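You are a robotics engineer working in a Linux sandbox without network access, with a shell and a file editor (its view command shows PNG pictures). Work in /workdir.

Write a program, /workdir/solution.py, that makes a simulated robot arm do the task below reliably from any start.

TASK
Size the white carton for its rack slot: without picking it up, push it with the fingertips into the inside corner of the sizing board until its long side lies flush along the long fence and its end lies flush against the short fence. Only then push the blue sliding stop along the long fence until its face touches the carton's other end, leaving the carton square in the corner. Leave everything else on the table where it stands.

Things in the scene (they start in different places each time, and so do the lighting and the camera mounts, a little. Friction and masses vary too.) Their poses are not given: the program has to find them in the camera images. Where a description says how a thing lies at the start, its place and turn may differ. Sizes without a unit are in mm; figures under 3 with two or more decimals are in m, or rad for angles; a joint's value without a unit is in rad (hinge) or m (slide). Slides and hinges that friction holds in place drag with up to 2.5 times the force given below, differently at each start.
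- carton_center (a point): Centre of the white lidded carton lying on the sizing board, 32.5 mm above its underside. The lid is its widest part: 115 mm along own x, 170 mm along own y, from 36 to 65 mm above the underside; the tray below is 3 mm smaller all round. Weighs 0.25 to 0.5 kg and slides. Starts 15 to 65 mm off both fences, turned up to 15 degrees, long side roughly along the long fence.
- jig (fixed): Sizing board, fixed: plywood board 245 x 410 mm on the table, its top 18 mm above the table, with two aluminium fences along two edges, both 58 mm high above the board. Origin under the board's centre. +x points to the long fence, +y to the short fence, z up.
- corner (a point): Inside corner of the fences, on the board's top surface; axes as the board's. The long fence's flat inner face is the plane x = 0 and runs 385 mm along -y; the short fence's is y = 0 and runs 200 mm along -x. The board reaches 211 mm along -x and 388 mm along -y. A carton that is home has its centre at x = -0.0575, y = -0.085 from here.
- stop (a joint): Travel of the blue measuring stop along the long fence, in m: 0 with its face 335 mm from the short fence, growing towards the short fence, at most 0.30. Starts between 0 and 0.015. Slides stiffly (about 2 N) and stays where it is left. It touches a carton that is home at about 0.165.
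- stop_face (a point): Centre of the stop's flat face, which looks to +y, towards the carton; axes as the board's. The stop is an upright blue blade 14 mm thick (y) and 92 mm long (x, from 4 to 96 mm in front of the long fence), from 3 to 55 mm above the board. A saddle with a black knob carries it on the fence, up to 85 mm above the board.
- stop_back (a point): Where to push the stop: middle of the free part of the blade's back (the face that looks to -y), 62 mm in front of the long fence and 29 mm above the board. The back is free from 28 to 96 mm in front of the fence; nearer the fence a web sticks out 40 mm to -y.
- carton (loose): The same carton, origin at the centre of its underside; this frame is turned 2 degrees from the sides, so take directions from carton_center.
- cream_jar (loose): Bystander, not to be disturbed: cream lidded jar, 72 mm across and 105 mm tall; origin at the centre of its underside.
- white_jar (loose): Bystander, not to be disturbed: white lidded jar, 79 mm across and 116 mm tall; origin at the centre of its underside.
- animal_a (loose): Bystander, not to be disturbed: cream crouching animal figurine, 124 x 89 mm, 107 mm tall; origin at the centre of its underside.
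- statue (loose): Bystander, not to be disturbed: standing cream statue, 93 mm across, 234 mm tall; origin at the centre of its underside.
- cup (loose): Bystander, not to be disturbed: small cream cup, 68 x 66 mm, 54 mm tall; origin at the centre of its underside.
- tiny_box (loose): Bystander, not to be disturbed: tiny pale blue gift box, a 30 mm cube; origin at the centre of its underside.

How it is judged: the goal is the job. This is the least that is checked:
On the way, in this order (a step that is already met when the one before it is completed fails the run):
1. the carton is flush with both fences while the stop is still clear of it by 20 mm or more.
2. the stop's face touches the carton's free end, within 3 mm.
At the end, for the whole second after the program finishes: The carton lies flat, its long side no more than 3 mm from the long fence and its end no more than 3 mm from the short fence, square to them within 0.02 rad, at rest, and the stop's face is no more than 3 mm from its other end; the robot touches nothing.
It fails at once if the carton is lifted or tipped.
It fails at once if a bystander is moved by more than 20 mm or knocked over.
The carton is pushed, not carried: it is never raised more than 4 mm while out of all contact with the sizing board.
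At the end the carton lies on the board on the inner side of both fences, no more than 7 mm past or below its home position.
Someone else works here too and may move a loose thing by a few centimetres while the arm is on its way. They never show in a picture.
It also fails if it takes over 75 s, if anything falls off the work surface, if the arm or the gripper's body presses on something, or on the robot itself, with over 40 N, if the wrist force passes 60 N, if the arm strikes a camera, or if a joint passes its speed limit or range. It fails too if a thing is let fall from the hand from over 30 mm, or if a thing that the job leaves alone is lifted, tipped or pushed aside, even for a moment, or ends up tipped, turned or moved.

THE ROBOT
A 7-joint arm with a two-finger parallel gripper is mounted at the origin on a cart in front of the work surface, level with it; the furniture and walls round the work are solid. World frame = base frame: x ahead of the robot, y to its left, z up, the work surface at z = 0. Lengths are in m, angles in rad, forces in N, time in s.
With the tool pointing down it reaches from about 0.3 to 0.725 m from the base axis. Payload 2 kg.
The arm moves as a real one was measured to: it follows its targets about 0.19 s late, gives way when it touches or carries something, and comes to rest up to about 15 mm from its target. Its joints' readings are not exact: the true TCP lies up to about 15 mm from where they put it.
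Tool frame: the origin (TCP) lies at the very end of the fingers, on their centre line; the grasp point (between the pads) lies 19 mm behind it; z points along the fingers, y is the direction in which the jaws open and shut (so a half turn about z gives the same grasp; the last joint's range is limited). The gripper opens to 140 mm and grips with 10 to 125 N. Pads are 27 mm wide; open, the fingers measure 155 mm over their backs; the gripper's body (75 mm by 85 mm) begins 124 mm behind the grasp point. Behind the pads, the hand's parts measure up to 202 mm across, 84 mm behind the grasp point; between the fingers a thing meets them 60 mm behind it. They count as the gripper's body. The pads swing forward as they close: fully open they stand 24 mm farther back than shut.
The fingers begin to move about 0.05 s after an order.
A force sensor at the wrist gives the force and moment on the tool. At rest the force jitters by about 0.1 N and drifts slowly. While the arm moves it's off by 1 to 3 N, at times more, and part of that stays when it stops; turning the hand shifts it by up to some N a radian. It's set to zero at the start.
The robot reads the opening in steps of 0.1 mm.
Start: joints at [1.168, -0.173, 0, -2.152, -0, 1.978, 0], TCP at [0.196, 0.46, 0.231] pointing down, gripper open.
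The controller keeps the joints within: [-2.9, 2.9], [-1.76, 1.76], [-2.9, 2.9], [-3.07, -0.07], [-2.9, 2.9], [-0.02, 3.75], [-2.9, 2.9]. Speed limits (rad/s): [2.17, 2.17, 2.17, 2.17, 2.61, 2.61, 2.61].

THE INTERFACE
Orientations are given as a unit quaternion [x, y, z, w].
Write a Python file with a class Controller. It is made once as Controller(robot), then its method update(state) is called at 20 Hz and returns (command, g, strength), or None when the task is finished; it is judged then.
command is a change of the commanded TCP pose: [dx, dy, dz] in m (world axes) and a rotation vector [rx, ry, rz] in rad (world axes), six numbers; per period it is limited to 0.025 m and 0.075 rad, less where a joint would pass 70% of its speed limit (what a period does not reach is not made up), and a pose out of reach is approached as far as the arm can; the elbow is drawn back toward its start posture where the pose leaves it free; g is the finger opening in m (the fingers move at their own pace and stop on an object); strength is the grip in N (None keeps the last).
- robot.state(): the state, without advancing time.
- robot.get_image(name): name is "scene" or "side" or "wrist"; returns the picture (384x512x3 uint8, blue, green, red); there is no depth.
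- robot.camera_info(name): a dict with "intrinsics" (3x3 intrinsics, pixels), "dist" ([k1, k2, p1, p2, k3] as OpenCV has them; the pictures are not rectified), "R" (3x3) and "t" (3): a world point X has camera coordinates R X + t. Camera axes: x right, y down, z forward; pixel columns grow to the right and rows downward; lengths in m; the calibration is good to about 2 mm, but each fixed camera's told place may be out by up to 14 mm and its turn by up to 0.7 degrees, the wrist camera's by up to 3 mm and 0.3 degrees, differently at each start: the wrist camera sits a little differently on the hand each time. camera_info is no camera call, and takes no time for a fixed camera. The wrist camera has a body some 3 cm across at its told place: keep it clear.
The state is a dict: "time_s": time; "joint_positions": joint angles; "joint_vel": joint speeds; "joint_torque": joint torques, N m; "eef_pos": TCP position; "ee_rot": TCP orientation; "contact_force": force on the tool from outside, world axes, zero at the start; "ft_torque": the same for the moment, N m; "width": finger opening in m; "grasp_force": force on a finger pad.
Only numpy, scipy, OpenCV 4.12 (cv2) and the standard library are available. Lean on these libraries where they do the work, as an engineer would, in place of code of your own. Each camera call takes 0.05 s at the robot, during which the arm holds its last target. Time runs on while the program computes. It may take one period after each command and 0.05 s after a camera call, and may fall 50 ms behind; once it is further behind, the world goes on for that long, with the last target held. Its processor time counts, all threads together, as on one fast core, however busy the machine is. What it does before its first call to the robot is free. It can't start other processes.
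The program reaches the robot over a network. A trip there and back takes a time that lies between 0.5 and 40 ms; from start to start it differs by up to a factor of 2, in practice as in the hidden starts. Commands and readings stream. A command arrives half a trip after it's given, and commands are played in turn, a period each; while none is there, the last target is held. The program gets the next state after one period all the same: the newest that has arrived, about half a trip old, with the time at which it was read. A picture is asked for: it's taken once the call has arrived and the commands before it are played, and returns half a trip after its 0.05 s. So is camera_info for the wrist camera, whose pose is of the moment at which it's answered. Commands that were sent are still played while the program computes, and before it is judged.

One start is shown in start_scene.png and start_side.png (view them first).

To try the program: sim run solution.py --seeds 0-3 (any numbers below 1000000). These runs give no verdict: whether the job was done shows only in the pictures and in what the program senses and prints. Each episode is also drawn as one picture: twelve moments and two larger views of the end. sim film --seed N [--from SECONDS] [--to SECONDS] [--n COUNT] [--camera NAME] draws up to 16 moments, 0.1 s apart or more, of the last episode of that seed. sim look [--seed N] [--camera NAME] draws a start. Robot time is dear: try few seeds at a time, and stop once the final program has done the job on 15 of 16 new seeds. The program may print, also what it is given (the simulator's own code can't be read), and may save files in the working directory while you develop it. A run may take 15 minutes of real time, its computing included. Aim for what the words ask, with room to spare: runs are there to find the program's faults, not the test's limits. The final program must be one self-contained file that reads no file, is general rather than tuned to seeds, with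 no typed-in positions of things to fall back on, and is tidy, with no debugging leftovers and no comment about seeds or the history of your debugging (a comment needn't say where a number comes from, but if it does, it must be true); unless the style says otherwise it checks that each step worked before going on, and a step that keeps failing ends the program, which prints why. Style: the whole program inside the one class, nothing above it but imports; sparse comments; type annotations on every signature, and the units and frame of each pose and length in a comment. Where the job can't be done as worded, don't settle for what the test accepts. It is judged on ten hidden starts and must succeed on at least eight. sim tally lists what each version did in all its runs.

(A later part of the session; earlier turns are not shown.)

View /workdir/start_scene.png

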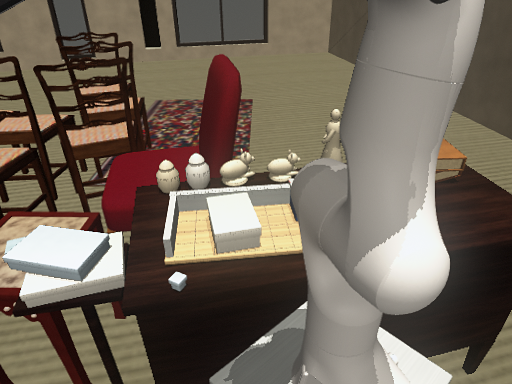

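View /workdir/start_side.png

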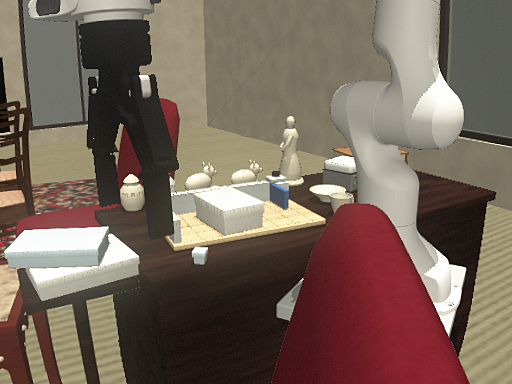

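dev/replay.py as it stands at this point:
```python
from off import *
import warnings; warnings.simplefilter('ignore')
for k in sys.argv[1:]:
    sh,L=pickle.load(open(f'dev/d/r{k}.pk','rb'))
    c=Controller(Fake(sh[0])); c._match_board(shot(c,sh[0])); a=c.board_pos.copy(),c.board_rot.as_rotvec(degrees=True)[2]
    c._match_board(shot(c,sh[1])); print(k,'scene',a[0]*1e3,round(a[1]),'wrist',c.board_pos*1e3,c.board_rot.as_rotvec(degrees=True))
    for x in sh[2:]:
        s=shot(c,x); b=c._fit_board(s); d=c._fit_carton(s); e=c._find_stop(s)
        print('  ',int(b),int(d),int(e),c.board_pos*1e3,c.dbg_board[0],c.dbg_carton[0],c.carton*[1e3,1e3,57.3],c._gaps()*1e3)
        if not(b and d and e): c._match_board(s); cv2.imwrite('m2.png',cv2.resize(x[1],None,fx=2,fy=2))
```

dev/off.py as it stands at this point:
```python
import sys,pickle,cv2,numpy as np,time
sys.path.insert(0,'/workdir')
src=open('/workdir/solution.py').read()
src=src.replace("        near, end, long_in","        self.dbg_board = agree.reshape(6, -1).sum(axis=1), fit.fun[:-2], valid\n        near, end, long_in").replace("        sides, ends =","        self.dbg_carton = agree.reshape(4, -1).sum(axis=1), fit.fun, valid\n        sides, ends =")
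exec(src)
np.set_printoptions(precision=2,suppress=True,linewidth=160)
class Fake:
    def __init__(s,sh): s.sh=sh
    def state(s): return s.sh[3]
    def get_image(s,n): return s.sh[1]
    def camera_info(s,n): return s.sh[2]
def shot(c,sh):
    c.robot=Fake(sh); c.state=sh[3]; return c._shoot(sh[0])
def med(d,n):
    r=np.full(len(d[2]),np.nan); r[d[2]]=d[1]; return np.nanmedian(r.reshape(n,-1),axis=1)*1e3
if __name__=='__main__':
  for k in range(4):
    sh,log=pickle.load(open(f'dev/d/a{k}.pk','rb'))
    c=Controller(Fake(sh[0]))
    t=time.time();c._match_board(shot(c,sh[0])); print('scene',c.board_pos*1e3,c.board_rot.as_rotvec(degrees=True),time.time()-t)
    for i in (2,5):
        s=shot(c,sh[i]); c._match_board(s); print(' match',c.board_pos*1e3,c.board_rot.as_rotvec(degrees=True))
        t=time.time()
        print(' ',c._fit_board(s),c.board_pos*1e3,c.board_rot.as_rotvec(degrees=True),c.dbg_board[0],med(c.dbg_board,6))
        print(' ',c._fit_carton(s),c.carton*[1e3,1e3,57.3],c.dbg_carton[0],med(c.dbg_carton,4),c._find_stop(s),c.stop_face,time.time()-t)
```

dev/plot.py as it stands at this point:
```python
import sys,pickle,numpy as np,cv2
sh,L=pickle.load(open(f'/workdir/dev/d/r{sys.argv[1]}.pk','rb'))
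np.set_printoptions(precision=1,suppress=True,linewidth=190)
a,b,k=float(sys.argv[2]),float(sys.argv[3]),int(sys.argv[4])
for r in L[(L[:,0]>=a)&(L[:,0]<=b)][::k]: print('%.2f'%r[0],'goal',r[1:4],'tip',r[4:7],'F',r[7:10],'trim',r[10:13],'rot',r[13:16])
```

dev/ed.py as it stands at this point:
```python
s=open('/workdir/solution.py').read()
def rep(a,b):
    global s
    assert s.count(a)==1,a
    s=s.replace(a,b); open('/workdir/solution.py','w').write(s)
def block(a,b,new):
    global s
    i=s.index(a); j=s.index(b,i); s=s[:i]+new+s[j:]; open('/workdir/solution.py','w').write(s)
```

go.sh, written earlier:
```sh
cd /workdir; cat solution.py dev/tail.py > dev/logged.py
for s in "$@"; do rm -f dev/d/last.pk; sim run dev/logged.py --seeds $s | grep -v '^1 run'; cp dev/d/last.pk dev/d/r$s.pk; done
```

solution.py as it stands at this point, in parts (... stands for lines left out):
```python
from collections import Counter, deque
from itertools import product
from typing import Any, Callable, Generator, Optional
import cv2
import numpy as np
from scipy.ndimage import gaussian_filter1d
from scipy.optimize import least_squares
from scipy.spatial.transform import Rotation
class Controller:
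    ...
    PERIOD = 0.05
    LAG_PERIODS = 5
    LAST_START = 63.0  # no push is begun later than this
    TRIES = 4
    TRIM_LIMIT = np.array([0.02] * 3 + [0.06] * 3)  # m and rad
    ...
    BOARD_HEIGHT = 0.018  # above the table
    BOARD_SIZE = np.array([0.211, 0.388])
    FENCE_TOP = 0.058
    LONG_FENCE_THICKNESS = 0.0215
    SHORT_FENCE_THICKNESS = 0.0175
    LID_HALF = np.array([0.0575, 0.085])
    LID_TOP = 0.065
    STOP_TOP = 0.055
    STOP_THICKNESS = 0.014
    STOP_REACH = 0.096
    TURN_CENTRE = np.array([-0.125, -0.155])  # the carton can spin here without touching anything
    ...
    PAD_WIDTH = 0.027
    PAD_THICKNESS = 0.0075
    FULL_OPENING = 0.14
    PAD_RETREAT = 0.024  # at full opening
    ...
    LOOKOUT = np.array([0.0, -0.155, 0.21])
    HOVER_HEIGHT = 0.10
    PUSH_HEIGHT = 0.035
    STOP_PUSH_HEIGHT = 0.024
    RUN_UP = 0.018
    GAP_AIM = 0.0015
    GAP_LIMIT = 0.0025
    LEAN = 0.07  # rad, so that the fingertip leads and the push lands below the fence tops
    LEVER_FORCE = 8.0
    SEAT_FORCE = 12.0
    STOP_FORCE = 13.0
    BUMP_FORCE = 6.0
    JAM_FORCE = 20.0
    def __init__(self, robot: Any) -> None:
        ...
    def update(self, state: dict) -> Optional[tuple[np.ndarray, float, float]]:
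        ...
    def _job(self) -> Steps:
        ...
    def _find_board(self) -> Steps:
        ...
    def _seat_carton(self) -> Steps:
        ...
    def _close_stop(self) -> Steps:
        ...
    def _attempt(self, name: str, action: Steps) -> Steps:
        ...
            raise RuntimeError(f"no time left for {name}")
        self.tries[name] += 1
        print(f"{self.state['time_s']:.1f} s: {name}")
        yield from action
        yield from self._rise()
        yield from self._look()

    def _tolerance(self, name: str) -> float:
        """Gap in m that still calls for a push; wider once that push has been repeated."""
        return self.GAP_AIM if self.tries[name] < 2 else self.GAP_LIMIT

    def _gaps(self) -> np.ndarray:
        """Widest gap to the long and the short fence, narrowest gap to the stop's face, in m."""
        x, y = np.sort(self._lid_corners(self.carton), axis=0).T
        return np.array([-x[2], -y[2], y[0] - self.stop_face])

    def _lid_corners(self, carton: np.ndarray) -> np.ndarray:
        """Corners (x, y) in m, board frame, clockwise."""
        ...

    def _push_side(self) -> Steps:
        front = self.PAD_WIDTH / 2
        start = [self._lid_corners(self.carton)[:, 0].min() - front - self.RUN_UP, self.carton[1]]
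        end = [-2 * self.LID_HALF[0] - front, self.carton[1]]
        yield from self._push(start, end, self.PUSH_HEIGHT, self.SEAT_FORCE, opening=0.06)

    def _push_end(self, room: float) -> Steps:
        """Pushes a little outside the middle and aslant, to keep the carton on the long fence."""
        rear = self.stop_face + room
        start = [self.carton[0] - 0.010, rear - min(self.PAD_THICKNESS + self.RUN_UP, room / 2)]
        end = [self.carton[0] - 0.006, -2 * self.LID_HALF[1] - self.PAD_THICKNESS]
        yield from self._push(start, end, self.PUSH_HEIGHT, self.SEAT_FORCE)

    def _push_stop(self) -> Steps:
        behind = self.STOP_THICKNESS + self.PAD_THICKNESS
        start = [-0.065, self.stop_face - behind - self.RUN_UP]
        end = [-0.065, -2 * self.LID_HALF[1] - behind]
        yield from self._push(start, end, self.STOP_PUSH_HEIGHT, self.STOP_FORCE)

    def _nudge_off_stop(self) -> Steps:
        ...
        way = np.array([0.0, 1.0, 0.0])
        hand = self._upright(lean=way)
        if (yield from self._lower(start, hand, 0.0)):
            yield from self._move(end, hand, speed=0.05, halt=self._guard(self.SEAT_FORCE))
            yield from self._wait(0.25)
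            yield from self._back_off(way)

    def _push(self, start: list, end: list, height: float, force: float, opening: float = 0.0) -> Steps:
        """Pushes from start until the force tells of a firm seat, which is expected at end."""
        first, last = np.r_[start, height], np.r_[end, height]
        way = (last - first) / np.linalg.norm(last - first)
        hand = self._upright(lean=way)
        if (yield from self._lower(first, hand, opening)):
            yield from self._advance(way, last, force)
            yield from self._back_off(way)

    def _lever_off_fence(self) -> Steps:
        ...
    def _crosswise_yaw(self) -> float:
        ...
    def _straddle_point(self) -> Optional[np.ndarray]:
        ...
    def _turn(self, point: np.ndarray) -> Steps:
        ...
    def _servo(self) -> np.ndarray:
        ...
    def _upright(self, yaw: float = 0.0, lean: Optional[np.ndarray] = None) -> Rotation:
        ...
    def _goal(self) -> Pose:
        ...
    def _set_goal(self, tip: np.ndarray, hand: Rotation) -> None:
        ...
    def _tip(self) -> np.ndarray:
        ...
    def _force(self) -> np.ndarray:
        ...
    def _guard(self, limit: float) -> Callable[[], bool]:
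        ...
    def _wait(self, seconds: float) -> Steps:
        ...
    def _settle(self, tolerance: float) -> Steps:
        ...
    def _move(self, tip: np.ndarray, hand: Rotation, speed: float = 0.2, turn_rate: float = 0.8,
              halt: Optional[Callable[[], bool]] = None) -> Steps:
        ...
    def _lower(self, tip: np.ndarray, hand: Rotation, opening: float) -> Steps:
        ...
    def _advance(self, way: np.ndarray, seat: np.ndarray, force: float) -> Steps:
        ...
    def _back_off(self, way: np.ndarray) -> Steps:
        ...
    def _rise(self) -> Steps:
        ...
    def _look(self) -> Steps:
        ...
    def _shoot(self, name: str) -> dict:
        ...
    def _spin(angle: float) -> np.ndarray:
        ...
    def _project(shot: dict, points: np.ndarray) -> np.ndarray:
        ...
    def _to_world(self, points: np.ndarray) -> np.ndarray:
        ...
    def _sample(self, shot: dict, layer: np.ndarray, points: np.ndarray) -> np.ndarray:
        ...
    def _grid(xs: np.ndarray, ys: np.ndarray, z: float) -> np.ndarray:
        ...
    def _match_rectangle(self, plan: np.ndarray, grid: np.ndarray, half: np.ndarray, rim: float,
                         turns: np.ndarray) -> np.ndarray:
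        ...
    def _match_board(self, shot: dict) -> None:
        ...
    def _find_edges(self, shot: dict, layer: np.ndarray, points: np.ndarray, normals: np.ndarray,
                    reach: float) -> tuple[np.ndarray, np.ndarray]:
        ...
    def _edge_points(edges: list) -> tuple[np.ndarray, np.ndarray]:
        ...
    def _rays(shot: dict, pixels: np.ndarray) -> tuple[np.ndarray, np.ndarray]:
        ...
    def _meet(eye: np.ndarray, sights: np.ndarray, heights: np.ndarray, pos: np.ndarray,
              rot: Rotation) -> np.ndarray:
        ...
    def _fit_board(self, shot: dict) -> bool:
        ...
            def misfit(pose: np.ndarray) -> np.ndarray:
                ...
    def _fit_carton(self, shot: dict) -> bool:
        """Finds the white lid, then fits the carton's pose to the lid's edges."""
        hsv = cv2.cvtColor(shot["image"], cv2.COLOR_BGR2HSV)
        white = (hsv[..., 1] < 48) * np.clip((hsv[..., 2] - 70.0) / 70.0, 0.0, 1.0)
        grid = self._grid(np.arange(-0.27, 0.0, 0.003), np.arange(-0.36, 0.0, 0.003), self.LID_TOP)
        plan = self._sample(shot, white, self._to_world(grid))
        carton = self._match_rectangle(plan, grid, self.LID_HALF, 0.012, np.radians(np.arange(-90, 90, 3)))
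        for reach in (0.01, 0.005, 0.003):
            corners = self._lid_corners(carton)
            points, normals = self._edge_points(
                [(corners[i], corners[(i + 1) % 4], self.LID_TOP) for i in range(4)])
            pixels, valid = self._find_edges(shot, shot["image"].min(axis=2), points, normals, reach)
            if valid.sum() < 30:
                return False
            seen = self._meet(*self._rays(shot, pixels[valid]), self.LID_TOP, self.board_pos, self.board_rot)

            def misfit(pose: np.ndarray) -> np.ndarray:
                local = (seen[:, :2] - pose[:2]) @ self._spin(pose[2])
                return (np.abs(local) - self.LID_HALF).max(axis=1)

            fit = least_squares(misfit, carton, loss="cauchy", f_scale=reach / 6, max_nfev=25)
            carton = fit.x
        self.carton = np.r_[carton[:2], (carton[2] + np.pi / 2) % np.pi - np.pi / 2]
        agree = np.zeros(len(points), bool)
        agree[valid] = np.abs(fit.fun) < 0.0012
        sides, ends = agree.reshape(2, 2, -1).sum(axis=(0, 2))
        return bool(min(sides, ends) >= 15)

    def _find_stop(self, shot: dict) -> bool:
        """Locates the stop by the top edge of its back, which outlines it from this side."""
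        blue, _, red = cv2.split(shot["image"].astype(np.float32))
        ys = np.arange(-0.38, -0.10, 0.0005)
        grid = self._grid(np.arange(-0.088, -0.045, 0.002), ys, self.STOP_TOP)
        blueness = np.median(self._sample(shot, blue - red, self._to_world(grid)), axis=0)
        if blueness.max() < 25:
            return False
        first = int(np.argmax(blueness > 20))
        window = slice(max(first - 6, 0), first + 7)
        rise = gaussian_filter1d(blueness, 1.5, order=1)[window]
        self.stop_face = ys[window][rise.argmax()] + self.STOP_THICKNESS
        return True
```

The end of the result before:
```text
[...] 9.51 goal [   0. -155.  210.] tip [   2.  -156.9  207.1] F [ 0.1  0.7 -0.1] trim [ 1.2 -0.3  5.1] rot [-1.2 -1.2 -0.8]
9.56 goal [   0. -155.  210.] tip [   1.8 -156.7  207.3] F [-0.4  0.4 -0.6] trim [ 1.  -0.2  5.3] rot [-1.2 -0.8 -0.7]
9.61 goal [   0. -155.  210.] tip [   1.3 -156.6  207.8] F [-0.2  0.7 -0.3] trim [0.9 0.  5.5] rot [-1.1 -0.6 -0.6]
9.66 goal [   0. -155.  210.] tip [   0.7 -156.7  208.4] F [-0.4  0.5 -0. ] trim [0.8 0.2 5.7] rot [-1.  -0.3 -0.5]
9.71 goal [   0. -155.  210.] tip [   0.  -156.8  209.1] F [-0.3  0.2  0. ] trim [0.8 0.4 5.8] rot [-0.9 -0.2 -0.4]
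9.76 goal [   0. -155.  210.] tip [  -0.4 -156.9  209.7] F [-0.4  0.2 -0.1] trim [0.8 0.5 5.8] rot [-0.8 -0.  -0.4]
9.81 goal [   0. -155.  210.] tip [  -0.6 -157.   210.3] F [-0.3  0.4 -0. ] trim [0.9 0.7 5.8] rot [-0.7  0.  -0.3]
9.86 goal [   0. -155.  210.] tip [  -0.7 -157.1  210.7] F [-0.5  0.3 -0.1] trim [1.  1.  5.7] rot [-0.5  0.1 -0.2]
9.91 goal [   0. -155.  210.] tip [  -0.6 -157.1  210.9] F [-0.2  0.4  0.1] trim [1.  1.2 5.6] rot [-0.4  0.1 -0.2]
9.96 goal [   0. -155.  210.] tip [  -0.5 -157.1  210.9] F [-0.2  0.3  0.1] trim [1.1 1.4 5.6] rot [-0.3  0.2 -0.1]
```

```bash
cd /workdir; python3 dev/replay.py 25; python3 -c "
import pickle,cv2,numpy as np
r=[]
for k,i in ((25,-3),(25,-2),(25,-1),(1,-1),(92,-1),(84,-1)):
    sh,L=pickle.load(open(f'dev/d/r{k}.pk','rb')); r.append(cv2.resize(sh[i][1][85:225,215:435],None,fx=3.5,fy=3.5,interpolation=cv2.INTER_CUBIC))
cv2.imwrite('m1.png',np.vstack([np.hstack(r[i:i+2]) for i in (0,2,4)]))"
```

View /workdir/m1.png

```text
25 scene [563.21 -48.07  18.  ] -32 wrist [593.21 -83.07  18.  ] [  0.    0.  -32.5]
   1 1 1 [589.57 -82.65  19.3 ] [30 30 30 28 30 30] [30 30 30 30] [-110.18 -154.86   -8.58] [66.   79.39 86.01]
   1 1 1 [589.79 -82.16  20.36] [30 30 30 27 30 30] [30 30 30 30] [-108.31 -154.25   -8.63] [64.22 78.84 86.58]
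   1 1 1 [589.99 -81.93  19.71] [30 30 13 27 30 30] [30 30 30 30] [ -57.98 -147.17   -0.03] [  0.52  62.2  101.3 ]
   1 1 1 [589.83 -82.19  20.69] [30 30 14 27 12 30] [30 30 21 17] [-59.31 -85.48   0.01] [  1.83   0.49 163.01]
   1 1 1 [589.96 -82.22  20.11] [30 30  9 23 12 30] [30 30 30 14] [-59.2  -85.46  -0.22] [ 2.03  0.69 -0.19]
```

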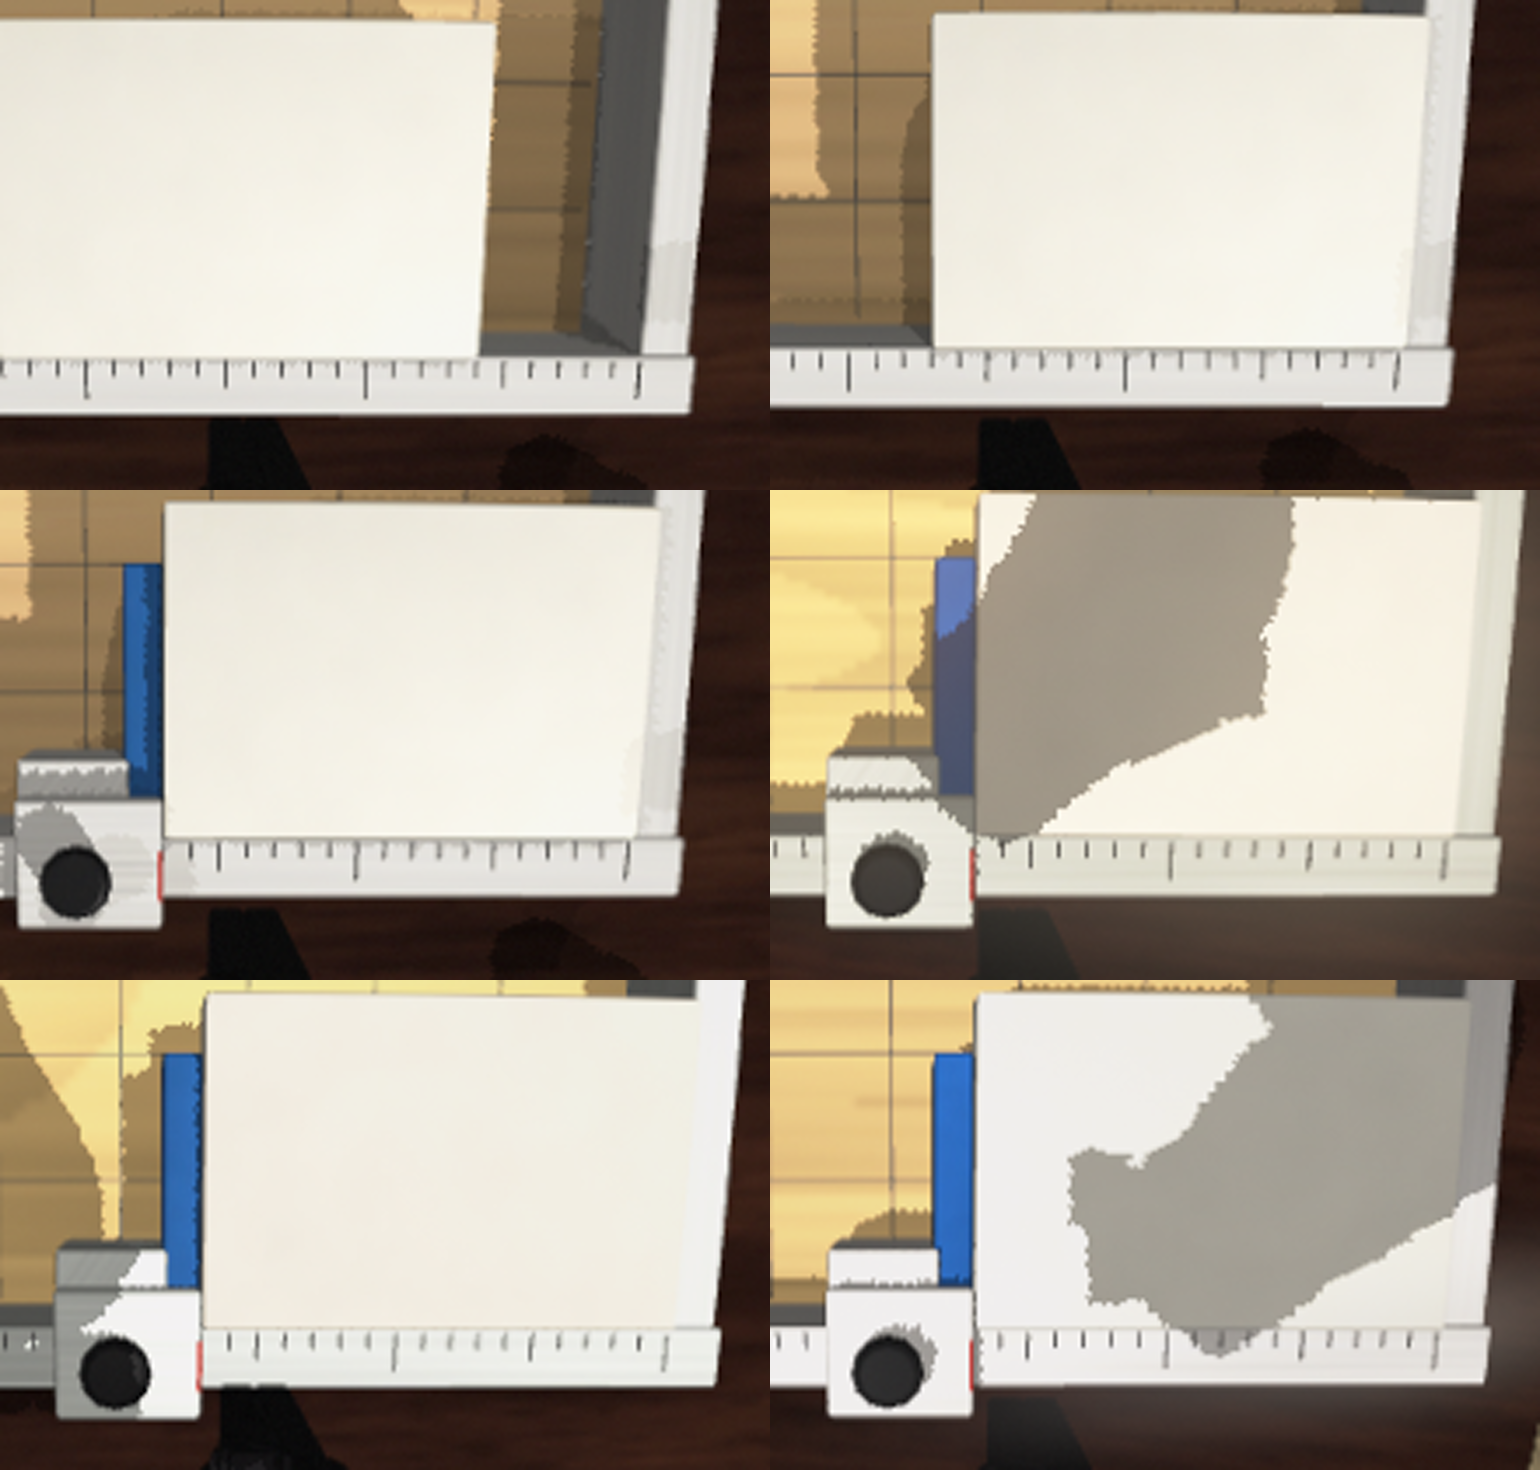

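```bash
cd /workdir; cat > dev/col.py <<'E'
from off import *
for k in sys.argv[1:]:
    sh,L=pickle.load(open(f'dev/d/r{k}.pk','rb'))
    c=Controller(Fake(sh[0])); c._match_board(shot(c,sh[2])); o=[]
    for x in sh[2:]:
        s=shot(c,x); b=c._fit_board(s); d=c._fit_carton(s); e=c._find_stop(s)
        h=cv2.cvtColor(s['image'],cv2.COLOR_BGR2HSV)
        g=c._grid(np.arange(-.05,.05,.003),np.arange(-.078,.078,.003),.065); g[...,:2]=g[...,:2]@c._spin(c.carton[2]).T+c.carton[:2]; g=c._to_world(g)
        w=c._to_world(c._grid(np.arange(-.2,-.13,.003),np.arange(-.38,-.34,.003),0))
        st=c._to_world(c._grid(np.arange(-.088,-.045,.002),c.stop_face-np.arange(.004,.011,.001),.055))
        im=s['image'].astype(np.float32)
        o.append([np.percentile(c._sample(s,h[...,1],g),90),np.percentile(c._sample(s,h[...,2],g),10),np.percentile(c._sample(s,h[...,1],w),10),np.median(c._sample(s,im[...,0]-im[...,2],st))])
    o=np.array(o); print(k,'lidS',o[:,0].max(),'lidV',o[:,1].min(),'woodS',o[:,2].min(),'blue',o[:,3].min())
E
python3 dev/col.py 1 4 6 84 92 39 25; python3 dev/plot.py 25 22 26 4; python3 dev/plot.py 39 32.5 36 4
```

```text
1 lidS 45.95781 lidV 155.81055 woodS 102.0 blue 27.0
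4 lidS 23.62793 lidV 158.0 woodS 65.89844 blue 85.53906
6 lidS 17.739258 lidV 190.71016 woodS 90.59473 blue 84.0
84 lidS 23.59375 lidV 162.40596 woodS 103.34766 blue 148.80273
92 lidS 27.206245 lidV 193.76755 woodS 96.47803 blue 73.109375
39 lidS 26.579004 lidV 176.37325 woodS 84.09766 blue 138.36523
25 lidS 17.466894 lidV 234.1917 woodS 102.01123 blue 97.38281
22.04 goal [ -68.  -257.7   40.7] tip [ -70.1 -257.1   62.9] F [-0.3  0.6 -0.9] trim [3.  1.9 5.9] rot [ 0.1 -0.2 -0.1]
22.24 goal [ -68.  -257.7   35. ] tip [ -69.  -257.6   47. ] F [-0.2  0.1 -0.2] trim [3.6 1.8 5.9] rot [ 0.   0.1 -0.1]
22.44 goal [ -68.  -257.7   35. ] tip [ -68.3 -257.5   38.2] F [-0.1  0.6 -0.6] trim [3.8 1.7 5.9] rot [-0.   0.2 -0. ]
22.64 goal [ -67.6 -250.2   35. ] tip [ -67.9 -257.5   36.8] F [-0.3  0.2  0.4] trim [3.8 1.7 5.9] rot [-0.   0.2 -0. ]
22.84 goal [ -66.9 -236.2   35. ] tip [ -67.5 -254.2   36.9] F [-0.6  0.   0.3] trim [3.8 1.7 5.9] rot [0.  0.1 0.3]
23.04 goal [ -66.2 -222.2   35. ] tip [ -66.8 -242.9   37.2] F [-0.6  0.7 -0.4] trim [3.8 1.7 5.9] rot [0.2 0.  1.2]
23.24 goal [ -65.5 -208.3   35. ] tip [ -66.4 -229.4   37.6] F [-0.  -0.6 -0.8] trim [3.8 1.7 5.9] rot [0.2 0.  1.4]
23.44 goal [ -64.8 -194.3   35. ] tip [ -66.3 -215.8   37.7] F [-0.  -0.7  0.7] trim [3.8 1.7 5.9] rot [ 0.2 -0.   1.4]
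23.64 goal [ -64.2 -182.5   35. ] tip [ -66.3 -201.8   37.9] F [-0.1 -0.8  0.9] trim [3.8 1.7 5.9] rot [ 0.2 -0.1  1.4]
23.84 goal [ -63.9 -176.    35. ] tip [ -66.2 -189.1   38. ] F [-0.6 -0.5  1.1] trim [3.8 1.7 5.9] rot [ 0.2 -0.2  1.3]
24.04 goal [ -63.7 -172.4   35. ] tip [ -66.2 -181.    38.1] F [-0.7 -0.5  1. ] trim [3.8 1.7 5.9] rot [ 0.2 -0.3  1.3]
24.24 goal [ -63.5 -168.8   35. ] tip [ -66.2 -177.7   38.2] F [-0.6 -1.4  1.3] trim [3.8 1.7 5.9] rot [ 0.2 -0.3  1.2]
24.44 goal [ -63.4 -165.2   35. ] tip [ -66.2 -175.    38.2] F [-0.9 -1.7  1.4] trim [3.8 1.7 5.9] rot [ 0.2 -0.3  1.2]
24.64 goal [ -63.2 -161.6   35. ] tip [ -66.1 -173.4   38.2] F [-1.7 -4.9  2.5] trim [3.8 1.7 5.9] rot [ 0.2 -0.3  1. ]
24.84 goal [ -63. -158.   35.] tip [ -66.2 -173.3   38.2] F [-1.7 -6.7  3.2] trim [3.8 1.7 5.9] rot [ 0.2 -0.3  0.8]
25.04 goal [ -62.8 -154.4   35. ] tip [ -66.2 -172.9   38.2] F [-2.6 -9.2  4.3] trim [3.8 1.7 5.9] rot [ 0.2 -0.3  0.6]
25.24 goal [ -62.6 -150.8   35. ] tip [ -66.2 -172.5   38.2] F [ -3.3 -11.4   5.3] trim [3.8 1.7 5.9] rot [-0.  -0.3  0.6]
25.44 goal [ -64.1 -180.6   35. ] tip [ -66.2 -172.8   38.3] F [-4.4 -8.1  6.3] trim [3.8 1.7 5.9] rot [-0.3 -0.3  0.5]
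25.64 goal [ -64.5 -188.6   35. ] tip [ -65.9 -173.6   37.8] F [-0.1  0.3  0.2] trim [3.8 1.7 5.9] rot [-0.3 -0.3  0.3]
25.84 goal [ -64.6 -190.6   46.7] tip [ -64.6 -184.    37.3] F [ 0.   0.1 -0. ] trim [4.1 1.  5.1] rot [-0.2 -0.3  0.1]
32.54 goal [ -67.8 -268.2   35. ] tip [ -69.  -268.2   39.2] F [ 1.  -0.9 -0.5] trim [1.2 2.1 3.9] rot [-0.   0.1 -0. ]
32.74 goal [ -67.6 -263.7   35. ] tip [ -68.5 -268.    37.1] F [ 0.6 -0.8  0.6] trim [1.3 2.1 3.8] rot [-0.   0.1 -0. ]
32.94 goal [ -67.  -250.2   35. ] tip [ -68.  -266.    37.2] F [ 0.6 -1.3  0.1] trim [1.3 2.1 3.8] rot [0.  0.  0.2]
33.14 goal [ -66.4 -236.2   35. ] tip [ -67.  -256.1   37.4] F [ 1.  -0.1  0.3] trim [1.3 2.1 3.8] rot [ 0.2 -0.1  1.1]
33.34 goal [ -65.8 -222.3   35. ] tip [ -65.9 -242.5   37.7] F [ 0.8 -0.9 -1.1] trim [1.3 2.1 3.8] rot [ 0.4 -0.1  1.3]
33.54 goal [ -65.1 -208.3   35. ] tip [ -65.5 -228.5   37.7] F [ 0.4 -2.  -0.2] trim [1.3 2.1 3.8] rot [ 0.5 -0.1  1.3]
33.74 goal [ -64.5 -194.3   35. ] tip [ -65.5 -213.9   37.9] F [ 0.6 -1.3 -0. ] trim [1.3 2.1 3.8] rot [ 0.6 -0.1  1.3]
33.94 goal [ -64.  -183.4   35. ] tip [ -65.4 -199.4   38. ] F [ 0.9 -1.6  0.1] trim [1.3 2.1 3.8] rot [ 0.7 -0.1  1.2]
34.14 goal [ -63.8 -177.7   35. ] tip [ -65.4 -187.4   38.1] F [ 0.9 -1.7 -0.5] trim [1.3 2.1 3.8] rot [ 0.8 -0.2  1.1]
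34.34 goal [ -63.6 -174.2   35. ] tip [ -65.4 -180.3   38.1] F [ 0.5 -1.7  0.3] trim [1.3 2.1 3.8] rot [ 0.9 -0.2  1.1]
34.54 goal [ -63.5 -170.6   35. ] tip [ -65.4 -177.4   38.2] F [ 0.9 -2.3  0.2] trim [1.3 2.1 3.8] rot [ 0.9 -0.2  1. ]
34.74 goal [ -63.3 -167.    35. ] tip [ -65.4 -176.    38.2] F [ 0.1 -5.1  0.9] trim [1.3 2.1 3.8] rot [ 0.9 -0.2  0.9]
34.94 goal [ -63.2 -163.4   35. ] tip [ -65.4 -175.9   38.2] F [ 0.1 -6.5  1.6] trim [1.3 2.1 3.8] rot [ 0.8 -0.2  0.7]
35.14 goal [ -63.  -159.8   35. ] tip [ -65.4 -175.6   38.2] F [-0.4 -8.8  3.1] trim [1.3 2.1 3.8] rot [ 0.5 -0.2  0.7]
35.34 goal [ -62.8 -156.2   35. ] tip [ -65.4 -175.3   38.2] F [ -1.1 -10.7   3.8] trim [1.3 2.1 3.8] rot [ 0.2 -0.2  0.7]
35.54 goal [ -62.7 -152.6   35. ] tip [ -65.3 -175.1   38.3] F [ -1.5 -12.7   4.5] trim [1.3 2.1 3.8] rot [-0.1 -0.2  0.6]
35.74 goal [ -63.9 -181.    35. ] tip [ -65.3 -174.9   38.3] F [ -2.3 -14.4   5.3] trim [1.3 2.1 3.8] rot [-0.4 -0.3  0.6]
35.94 goal [ -64.3 -189.    35. ] tip [ -65.2 -176.2   38.2] F [ 0.1 -2.6  1.7] trim [1.3 2.1 3.8] rot [-0.4 -0.2  0.3]
```

```bash
cd /workdir; cat > dev/e6.py <<'E'
from ed import *
block("    def _push_end","    def _push_stop",'''    def _push_end(self, room: float) -> Steps:
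        """Path and pad both slant towards the long fence, to keep the carton on it."""
        slant = 0.07  # rad
        x = self.carton[0] - 0.005
        y = self.stop_face + room - min(self.PAD_THICKNESS + self.RUN_UP, room / 2)
        home = -2 * self.LID_HALF[1] - self.PAD_THICKNESS
        yield from self._push([x, y], [x + slant * (home - y), home], self.PUSH_HEIGHT, self.SEAT_FORCE, yaw=-slant)

''')
rep("""force: float, opening: float = 0.0) -> Steps:""","""force: float, opening: float = 0.0,
              yaw: float = 0.0) -> Steps:""")
rep("""        way = (last - first) / np.linalg.norm(last - first)
        hand = self._upright(lean=way)""","""        way = (last - first) / np.linalg.norm(last - first)
        hand = self._upright(yaw, lean=way)""")
rep("white = (hsv[..., 1] < 48) * np.clip","white = np.clip((70.0 - hsv[..., 1]) / 20.0, 0.0, 1.0) * np.clip")
rep("""        if blueness.max() < 25:
            return False
        first = int(np.argmax(blueness > 20))
""","""        first = int(np.argmax(blueness > 0))
        if first == 0 or np.median(blueness[first:first + 24]) < 8:
            return False
""")
block("    def _tolerance","    def _gaps",'''    def _tolerance(self, name: str) -> float:
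        """Gap in m that still calls for a push; wider once time or tries run short."""
        unhurried = self.state["time_s"] < self.LAST_START - 15 and self.tries[name] < self.TRIES - 1
        return self.GAP_AIM if unhurried else self.GAP_LIMIT

''')
E
python3 dev/e6.py; python3 dev/replay.py 1 4 92 25 | tail -30; bash dev/go.sh 200 201 202 203
```

```text
1 scene [596.71 -41.14  18.  ] -22 wrist [611.71 -91.14  18.  ] [  0.    0.  -22.5]
   1 1 1 [611.21 -90.1   19.68] [24 30 29 30 30 30] [30 30 29 30] [-127.36 -155.75   -7.73] [81.81 79.25 79.29]
   1 1 1 [611.45 -89.59  20.22] [30 30 14 29 30 30] [ 5 30 29 30] [ -57.77 -145.75   -0.12] [ 0.45 60.88 95.62]
   1 1 1 [611.54 -88.71  18.92] [30 30 16 28 12 30] [25 30 30  2] [-58.57 -85.79  -0.  ] [  1.08   0.79 156.71]
   1 1 1 [611.65 -88.9   19.93] [30 30 10 23 12 30] [ 2 30 30  3] [-58.55 -85.29  -0.13] [1.25 0.42 0.58]
4 scene [672.69 -71.6   18.  ] -35 wrist [ 681.8  -125.31   18.  ] [  0.    0.  -37.5]
   1 1 1 [ 681.6  -118.02   17.97] [19 30 30 27 30 30] [30 30 30 30] [-119.89 -118.62  -88.12] [ 36.83  63.95 143.11]
   1 1 1 [ 682.26 -117.62   18.4 ] [30 30 30 27 30 30] [30 28 26 29] [-122.86 -166.1    -4.05] [71.52 85.38 67.05]
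   1 1 1 [ 682.33 -117.8    18.51] [30 30 13 27 30 30] [ 2 30 30 30] [ -57.65 -162.29    0.11] [ 0.32 77.4  74.1 ]
   1 1 1 [ 682.51 -117.58   18.8 ] [30 30 13 28 30 30] [ 5 30 30 30] [-57.63 -91.95   0.03] [  0.17   6.98 144.52]
   1 1 1 [ 682.71 -117.63   18.29] [30 30 14 28 13 30] [ 4 30 30  0] [-57.39 -85.48  -0.06] [ -0.01   0.55 151.45]
   1 1 1 [ 682.56 -117.54   19.38] [30 30  9 22 13 30] [ 1 30 30  0] [-57.38 -84.88   0.02] [-0.09 -0.11  0.61]
92 scene [613.37 -79.74  18.  ] -30 wrist [ 628.21 -138.07   18.  ] [  0.    0.  -32.5]
   1 1 1 [ 628.88 -137.19   18.35] [30 30 30 28 30 30] [30 30 30 12] [-99.48 -78.95  87.96] [ 16.59  24.52 186.55]
   1 1 1 [ 629.54 -137.26   19.09] [28 30 30 27 30 30] [30 29 30 30] [-100.32 -110.75  -68.98] [ 41.62  87.58 130.58]
   1 1 1 [ 629.53 -137.     19.12] [30 30 30 27 30 30] [30 29 30 30] [-120.27 -140.08   -5.85] [71.73 61.38 95.  ]
   1 1 1 [ 629.59 -137.11   19.02] [30 30 13 27 30 30] [ 5 29 30 30] [ -57.29 -135.26   -0.07] [ -0.11  50.32 105.68]
   1 1 1 [ 629.85 -136.83   19.15] [30 30 14 28 13 30] [ 0 30 30  0] [-57.35 -85.51   0.01] [ -0.13   0.52 155.48]
   1 1 1 [ 629.92 -137.11   19.49] [30 30 11 22 13 30] [ 3 30 30  0] [-57.5  -85.41   0.05] [0.07 0.46 0.54]
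25 scene [563.21 -48.07  18.  ] -32 wrist [593.21 -83.07  18.  ] [  0.    0.  -32.5]
   1 1 1 [589.57 -82.65  19.3 ] [30 30 30 28 30 30] [30 30 30 30] [-110.18 -154.86   -8.58] [66.   79.39 86.01]
   1 1 1 [589.79 -82.16  20.36] [30 30 30 27 30 30] [30 30 30 30] [-108.31 -154.25   -8.63] [64.22 78.84 86.58]
   1 1 1 [589.99 -81.93  19.71] [30 30 13 27 30 30] [30 30 30 30] [ -57.98 -147.17   -0.03] [  0.52  62.2  101.3 ]
   1 1 1 [589.83 -82.19  20.69] [30 30 14 27 12 30] [30 30 21 17] [-59.31 -85.48   0.01] [  1.83   0.49 163.01]
   1 1 1 [589.96 -82.22  20.11] [30 30  9 23 12 30] [30 30 30 14] [-59.2  -85.46  -0.22] [ 2.03  0.69 -0.19]
seed 200: ran (35.28 s, 0.52 s of it while the program computed)
  peaks (forces smoothed over 0.04 s; joint_speed as a share of its limit): {'wrist_N': 15.51, 'joint_speed': 0.54}
  printed:
       look t=4.8 n=3 board [626.6 -64.4  19. ] [ -0.9  -1.1 -35.2] carton [-127.  -139.8  -16.4] gaps [95.8 74.4 96.5]
    4.8 s: pushing the long side
       contact z 30.0..33.7 (first 33.7) Fz -1.3..6.9 slideF 2.6 seat err -0.2
       seat tip [-128.7 -141.1   30.5] goal [-108.7 -139.8   30.6] F [-11.9   0.9   6.5]
       look t=14.2 n=4 board [627.4 -64.2  19.3] [ -0.9  -1.1 -35.3] carton [ -57.8 -122.8    0.1] gaps [  0.4  37.9 126.1]
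    14.2 s: pushing the end
       contact z 38.1..38.4 (first 38.1) Fz 0.6..6.2 slideF 5.6 seat err 3.9
       seat tip [ -63.1 -173.3   38.4] goal [ -57.  -151.1   35. ] F [ -4.5 -11.6   5.8]
       look t=22.6 n=5 board [627.1 -64.3  21. ] [ -0.6  -1.3 -35.3] carton [-57.3 -84.3   0. ] gaps [ -0.1  -0.6 164.1]
    22.6 s: pushing the stop
       contact z 24.4..26.7 (first 24.6) Fz -2.1..2.9 slideF 3.2 seat err 4.9
       seat tip [ -64.2 -186.6   26.7] goal [ -65.  -163.2   24. ] F [ -0.  -12.4   2.3]
       look t=33.8 n=6 board [627.4 -64.2  20.2] [ -0.8  -1.3 -35.3] carton [-57.6 -85.1  -0. ] gaps [ 0.1  0.1 -0.1]
    Done: gaps to long fence, short fence, stop (mm): [ 0.1  0.1 -0.1]
seed 200 drawn, picture: /workdir/pics/film_13_200.png
seed 201: ran (33.86 s, 0.59 s of it while the program computed)
  peaks (forces smoothed over 0.04 s; joint_speed as a share of its limit): {'wrist_N': 16.11, 'joint_speed': 0.53}
  printed:
       look t=4.8 n=3 board [623.3 -65.3  19. ] [ -0.6  -1.1 -29.1] carton [ -99.4 -115.6   -0.6] gaps [ 42.8  31.2 120.8]
    4.8 s: pushing the long side
       contact z 31.9..34.7 (first 31.9) Fz -0.2..8.5 slideF 4.9 seat err -1.7
       seat tip [-130.2 -116.7   32.9] goal [-108.8 -115.6   30.6] F [-10.9  -1.4   8.8]
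       look t=13.3 n=4 board [624.  -65.3  20.3] [ -0.5  -1.2 -29.1] carton [ -58.  -115.7   -0.2] gaps [  0.9  30.9 120.6]
    13.3 s: pushing the end
       contact z 38.0..38.2 (first 38.0) Fz -0.5..2.9 slideF 4.0 seat err 2.7
       seat tip [ -61.6 -174.7   38.2] goal [ -57.8 -151.9   35. ] F [ -0.6 -12.    2.8]
       look t=21.6 n=5 board [623.9 -65.1  20.9] [ -0.5  -1.4 -29.1] carton [-57.3 -84.6  -0.1] gaps [ -0.1  -0.3 151.8]
    21.6 s: pushing the stop
       contact z 22.2..22.8 (first 22.2) Fz -1.3..5.0 slideF 5.2 seat err 1.0
       seat tip [ -62.8 -190.5   22.8] goal [ -65.  -167.1   24. ] F [  0.9 -12.9   2.4]
       look t=32.4 n=6 board [623.7 -64.7  20.5] [ -0.4  -1.2 -29. ] carton [-57.5 -84.9  -0.1] gaps [ 0.1 -0.1  0.1]
    Done: gaps to long fence, short fence, stop (mm): [ 0.1 -0.1  0.1]
seed 201 drawn, picture: /workdir/pics/film_14_201.png
seed 202: ran (34.18 s, 0.56 s of it while the program computed)
  peaks (forces smoothed over 0.04 s; joint_speed as a share of its limit): {'wrist_N': 15.16, 'joint_speed': 0.52}
  printed:
       look t=4.6 n=3 board [651.  -22.9  19.9] [ -0.6  -1.3 -27.3] carton [-122.9 -127.6   -9.4] gaps [ 80.1  53.2 110.6]
    4.6 s: pushing the long side
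       contact z 31.1..34.8 (first 34.8) Fz -0.1..7.4 slideF 3.3 seat err -2.7
       seat tip [-131.2 -129.4   32. ] goal [-109.6 -127.6   30.6] F [-10.6  -0.7   6.8]
       look t=13.6 n=4 board [651.8 -22.2  19.5] [ -0.7  -1.1 -27.3] carton [ -57.7 -120.1   -0.1] gaps [  0.3  35.2 126.8]
    13.6 s: pushing the end
       contact z 37.8..38.1 (first 37.8) Fz 0.6..5.4 slideF 4.5 seat err 3.5
       seat tip [ -63.1 -173.7   38.1] goal [ -57.  -150.1   35. ] F [ -3.  -12.6   4.8]
       look t=21.6 n=5 board [651.7 -22.2  20.3] [ -0.5  -1.2 -27.2] carton [-57.5 -84.8  -0.2] gaps [  0.2  -0.1 162.1]
    21.6 s: pushing the stop
       contact z 23.9..25.2 (first 23.9) Fz -2.8..3.2 slideF 4.7 seat err 3.4
       seat tip [ -62.4 -188.1   25.2] goal [ -65.  -163.2   24. ] F [  1.4 -13.5   2.9]
       look t=32.7 n=6 board [651.9 -22.1  19.3] [ -0.7  -1.2 -27.3] carton [-57.7 -85.8  -0.1] gaps [ 0.4  0.9 -0.4]
    Done: gaps to long fence, short fence, stop (mm): [ 0.4  0.9 -0.4]
seed 202 drawn, picture: /workdir/pics/film_15_202.png
seed 203: ran (55.15 s, 0.78 s of it while the program computed)
  peaks (forces smoothed over 0.04 s; joint_speed as a share of its limit): {'wrist_N': 15.89, 'joint_speed': 0.52}
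  printed:
       look t=4.9 n=3 board [ 608.8 -115.9   17.6] [ -0.9  -1.1 -34.7] carton [-117.4  -79.4  -89. ] gaps [ 33.4  23.4 185.6]
    4.9 s: clearing the short fence
       contact z 36.8..39.1 (first 37.5) Fz -0.1..10.4 slideF 3.4 seat err -3.5
       seat tip [-185.3 -155.9   31.9] goal [-178.8 -166.4   35. ] F [-6.9  3.4  2.2]
       look t=14.9 n=4 board [ 609.  -115.3   17.3] [ -0.7  -0.9 -34.6] carton [-100.7 -106.2  -67.4] gaps [ 44.4  85.8 132.6]
    14.9 s: turning the carton
       look t=25.7 n=5 board [ 609.1 -115.3   18. ] [ -0.7  -1.1 -34.7] carton [-118.7 -140.    -5.9] gaps [70.2 61.3 93.6]
    25.7 s: pushing the long side
       contact z 31.4..35.2 (first 34.7) Fz -0.5..8.1 slideF 3.6 seat err -1.3
       seat tip [-129.8 -136.5   32. ] goal [-106.  -140.    30.6] F [-13.    0.6   8.1]
       look t=34.6 n=6 board [ 609.1 -115.1   17.7] [ -0.7  -1.  -34.6] carton [ -57.7 -135.9   -0.2] gaps [  0.6  51.2 103.3]
    34.6 s: pushing the end
       contact z 37.4..37.7 (first 37.4) Fz -0.6..4.5 slideF 2.9 seat err 2.2
       seat tip [ -61.6 -175.1   37.7] goal [ -56.1 -152.1   35. ] F [-4.6 -9.9  4.4]
       look t=42.9 n=7 board [ 609.1 -115.4   18.3] [ -0.6  -1.  -34.7] carton [-57.6 -84.8   0.1] gaps [  0.3  -0.1 154.1]
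    42.9 s: pushing the stop
       contact z 22.4..23.4 (first 22.5) Fz -1.8..2.9 slideF 5.1 seat err 0.7
       seat tip [ -62.3 -190.8   23.4] goal [ -65.  -166.6   24. ] F [ -1.1 -11.3   2.8]
       look t=53.7 n=8 board [ 609.2 -115.1   16.8] [ -0.8  -0.9 -34.7] carton [-57.9 -85.4   0.2] gaps [0.6 0.6 0.4]
    Done: gaps to long fence, short fence, stop (mm): [0.6 0.6 0.4]
seed 203 drawn, picture: /workdir/pics/film_16_203.png
```

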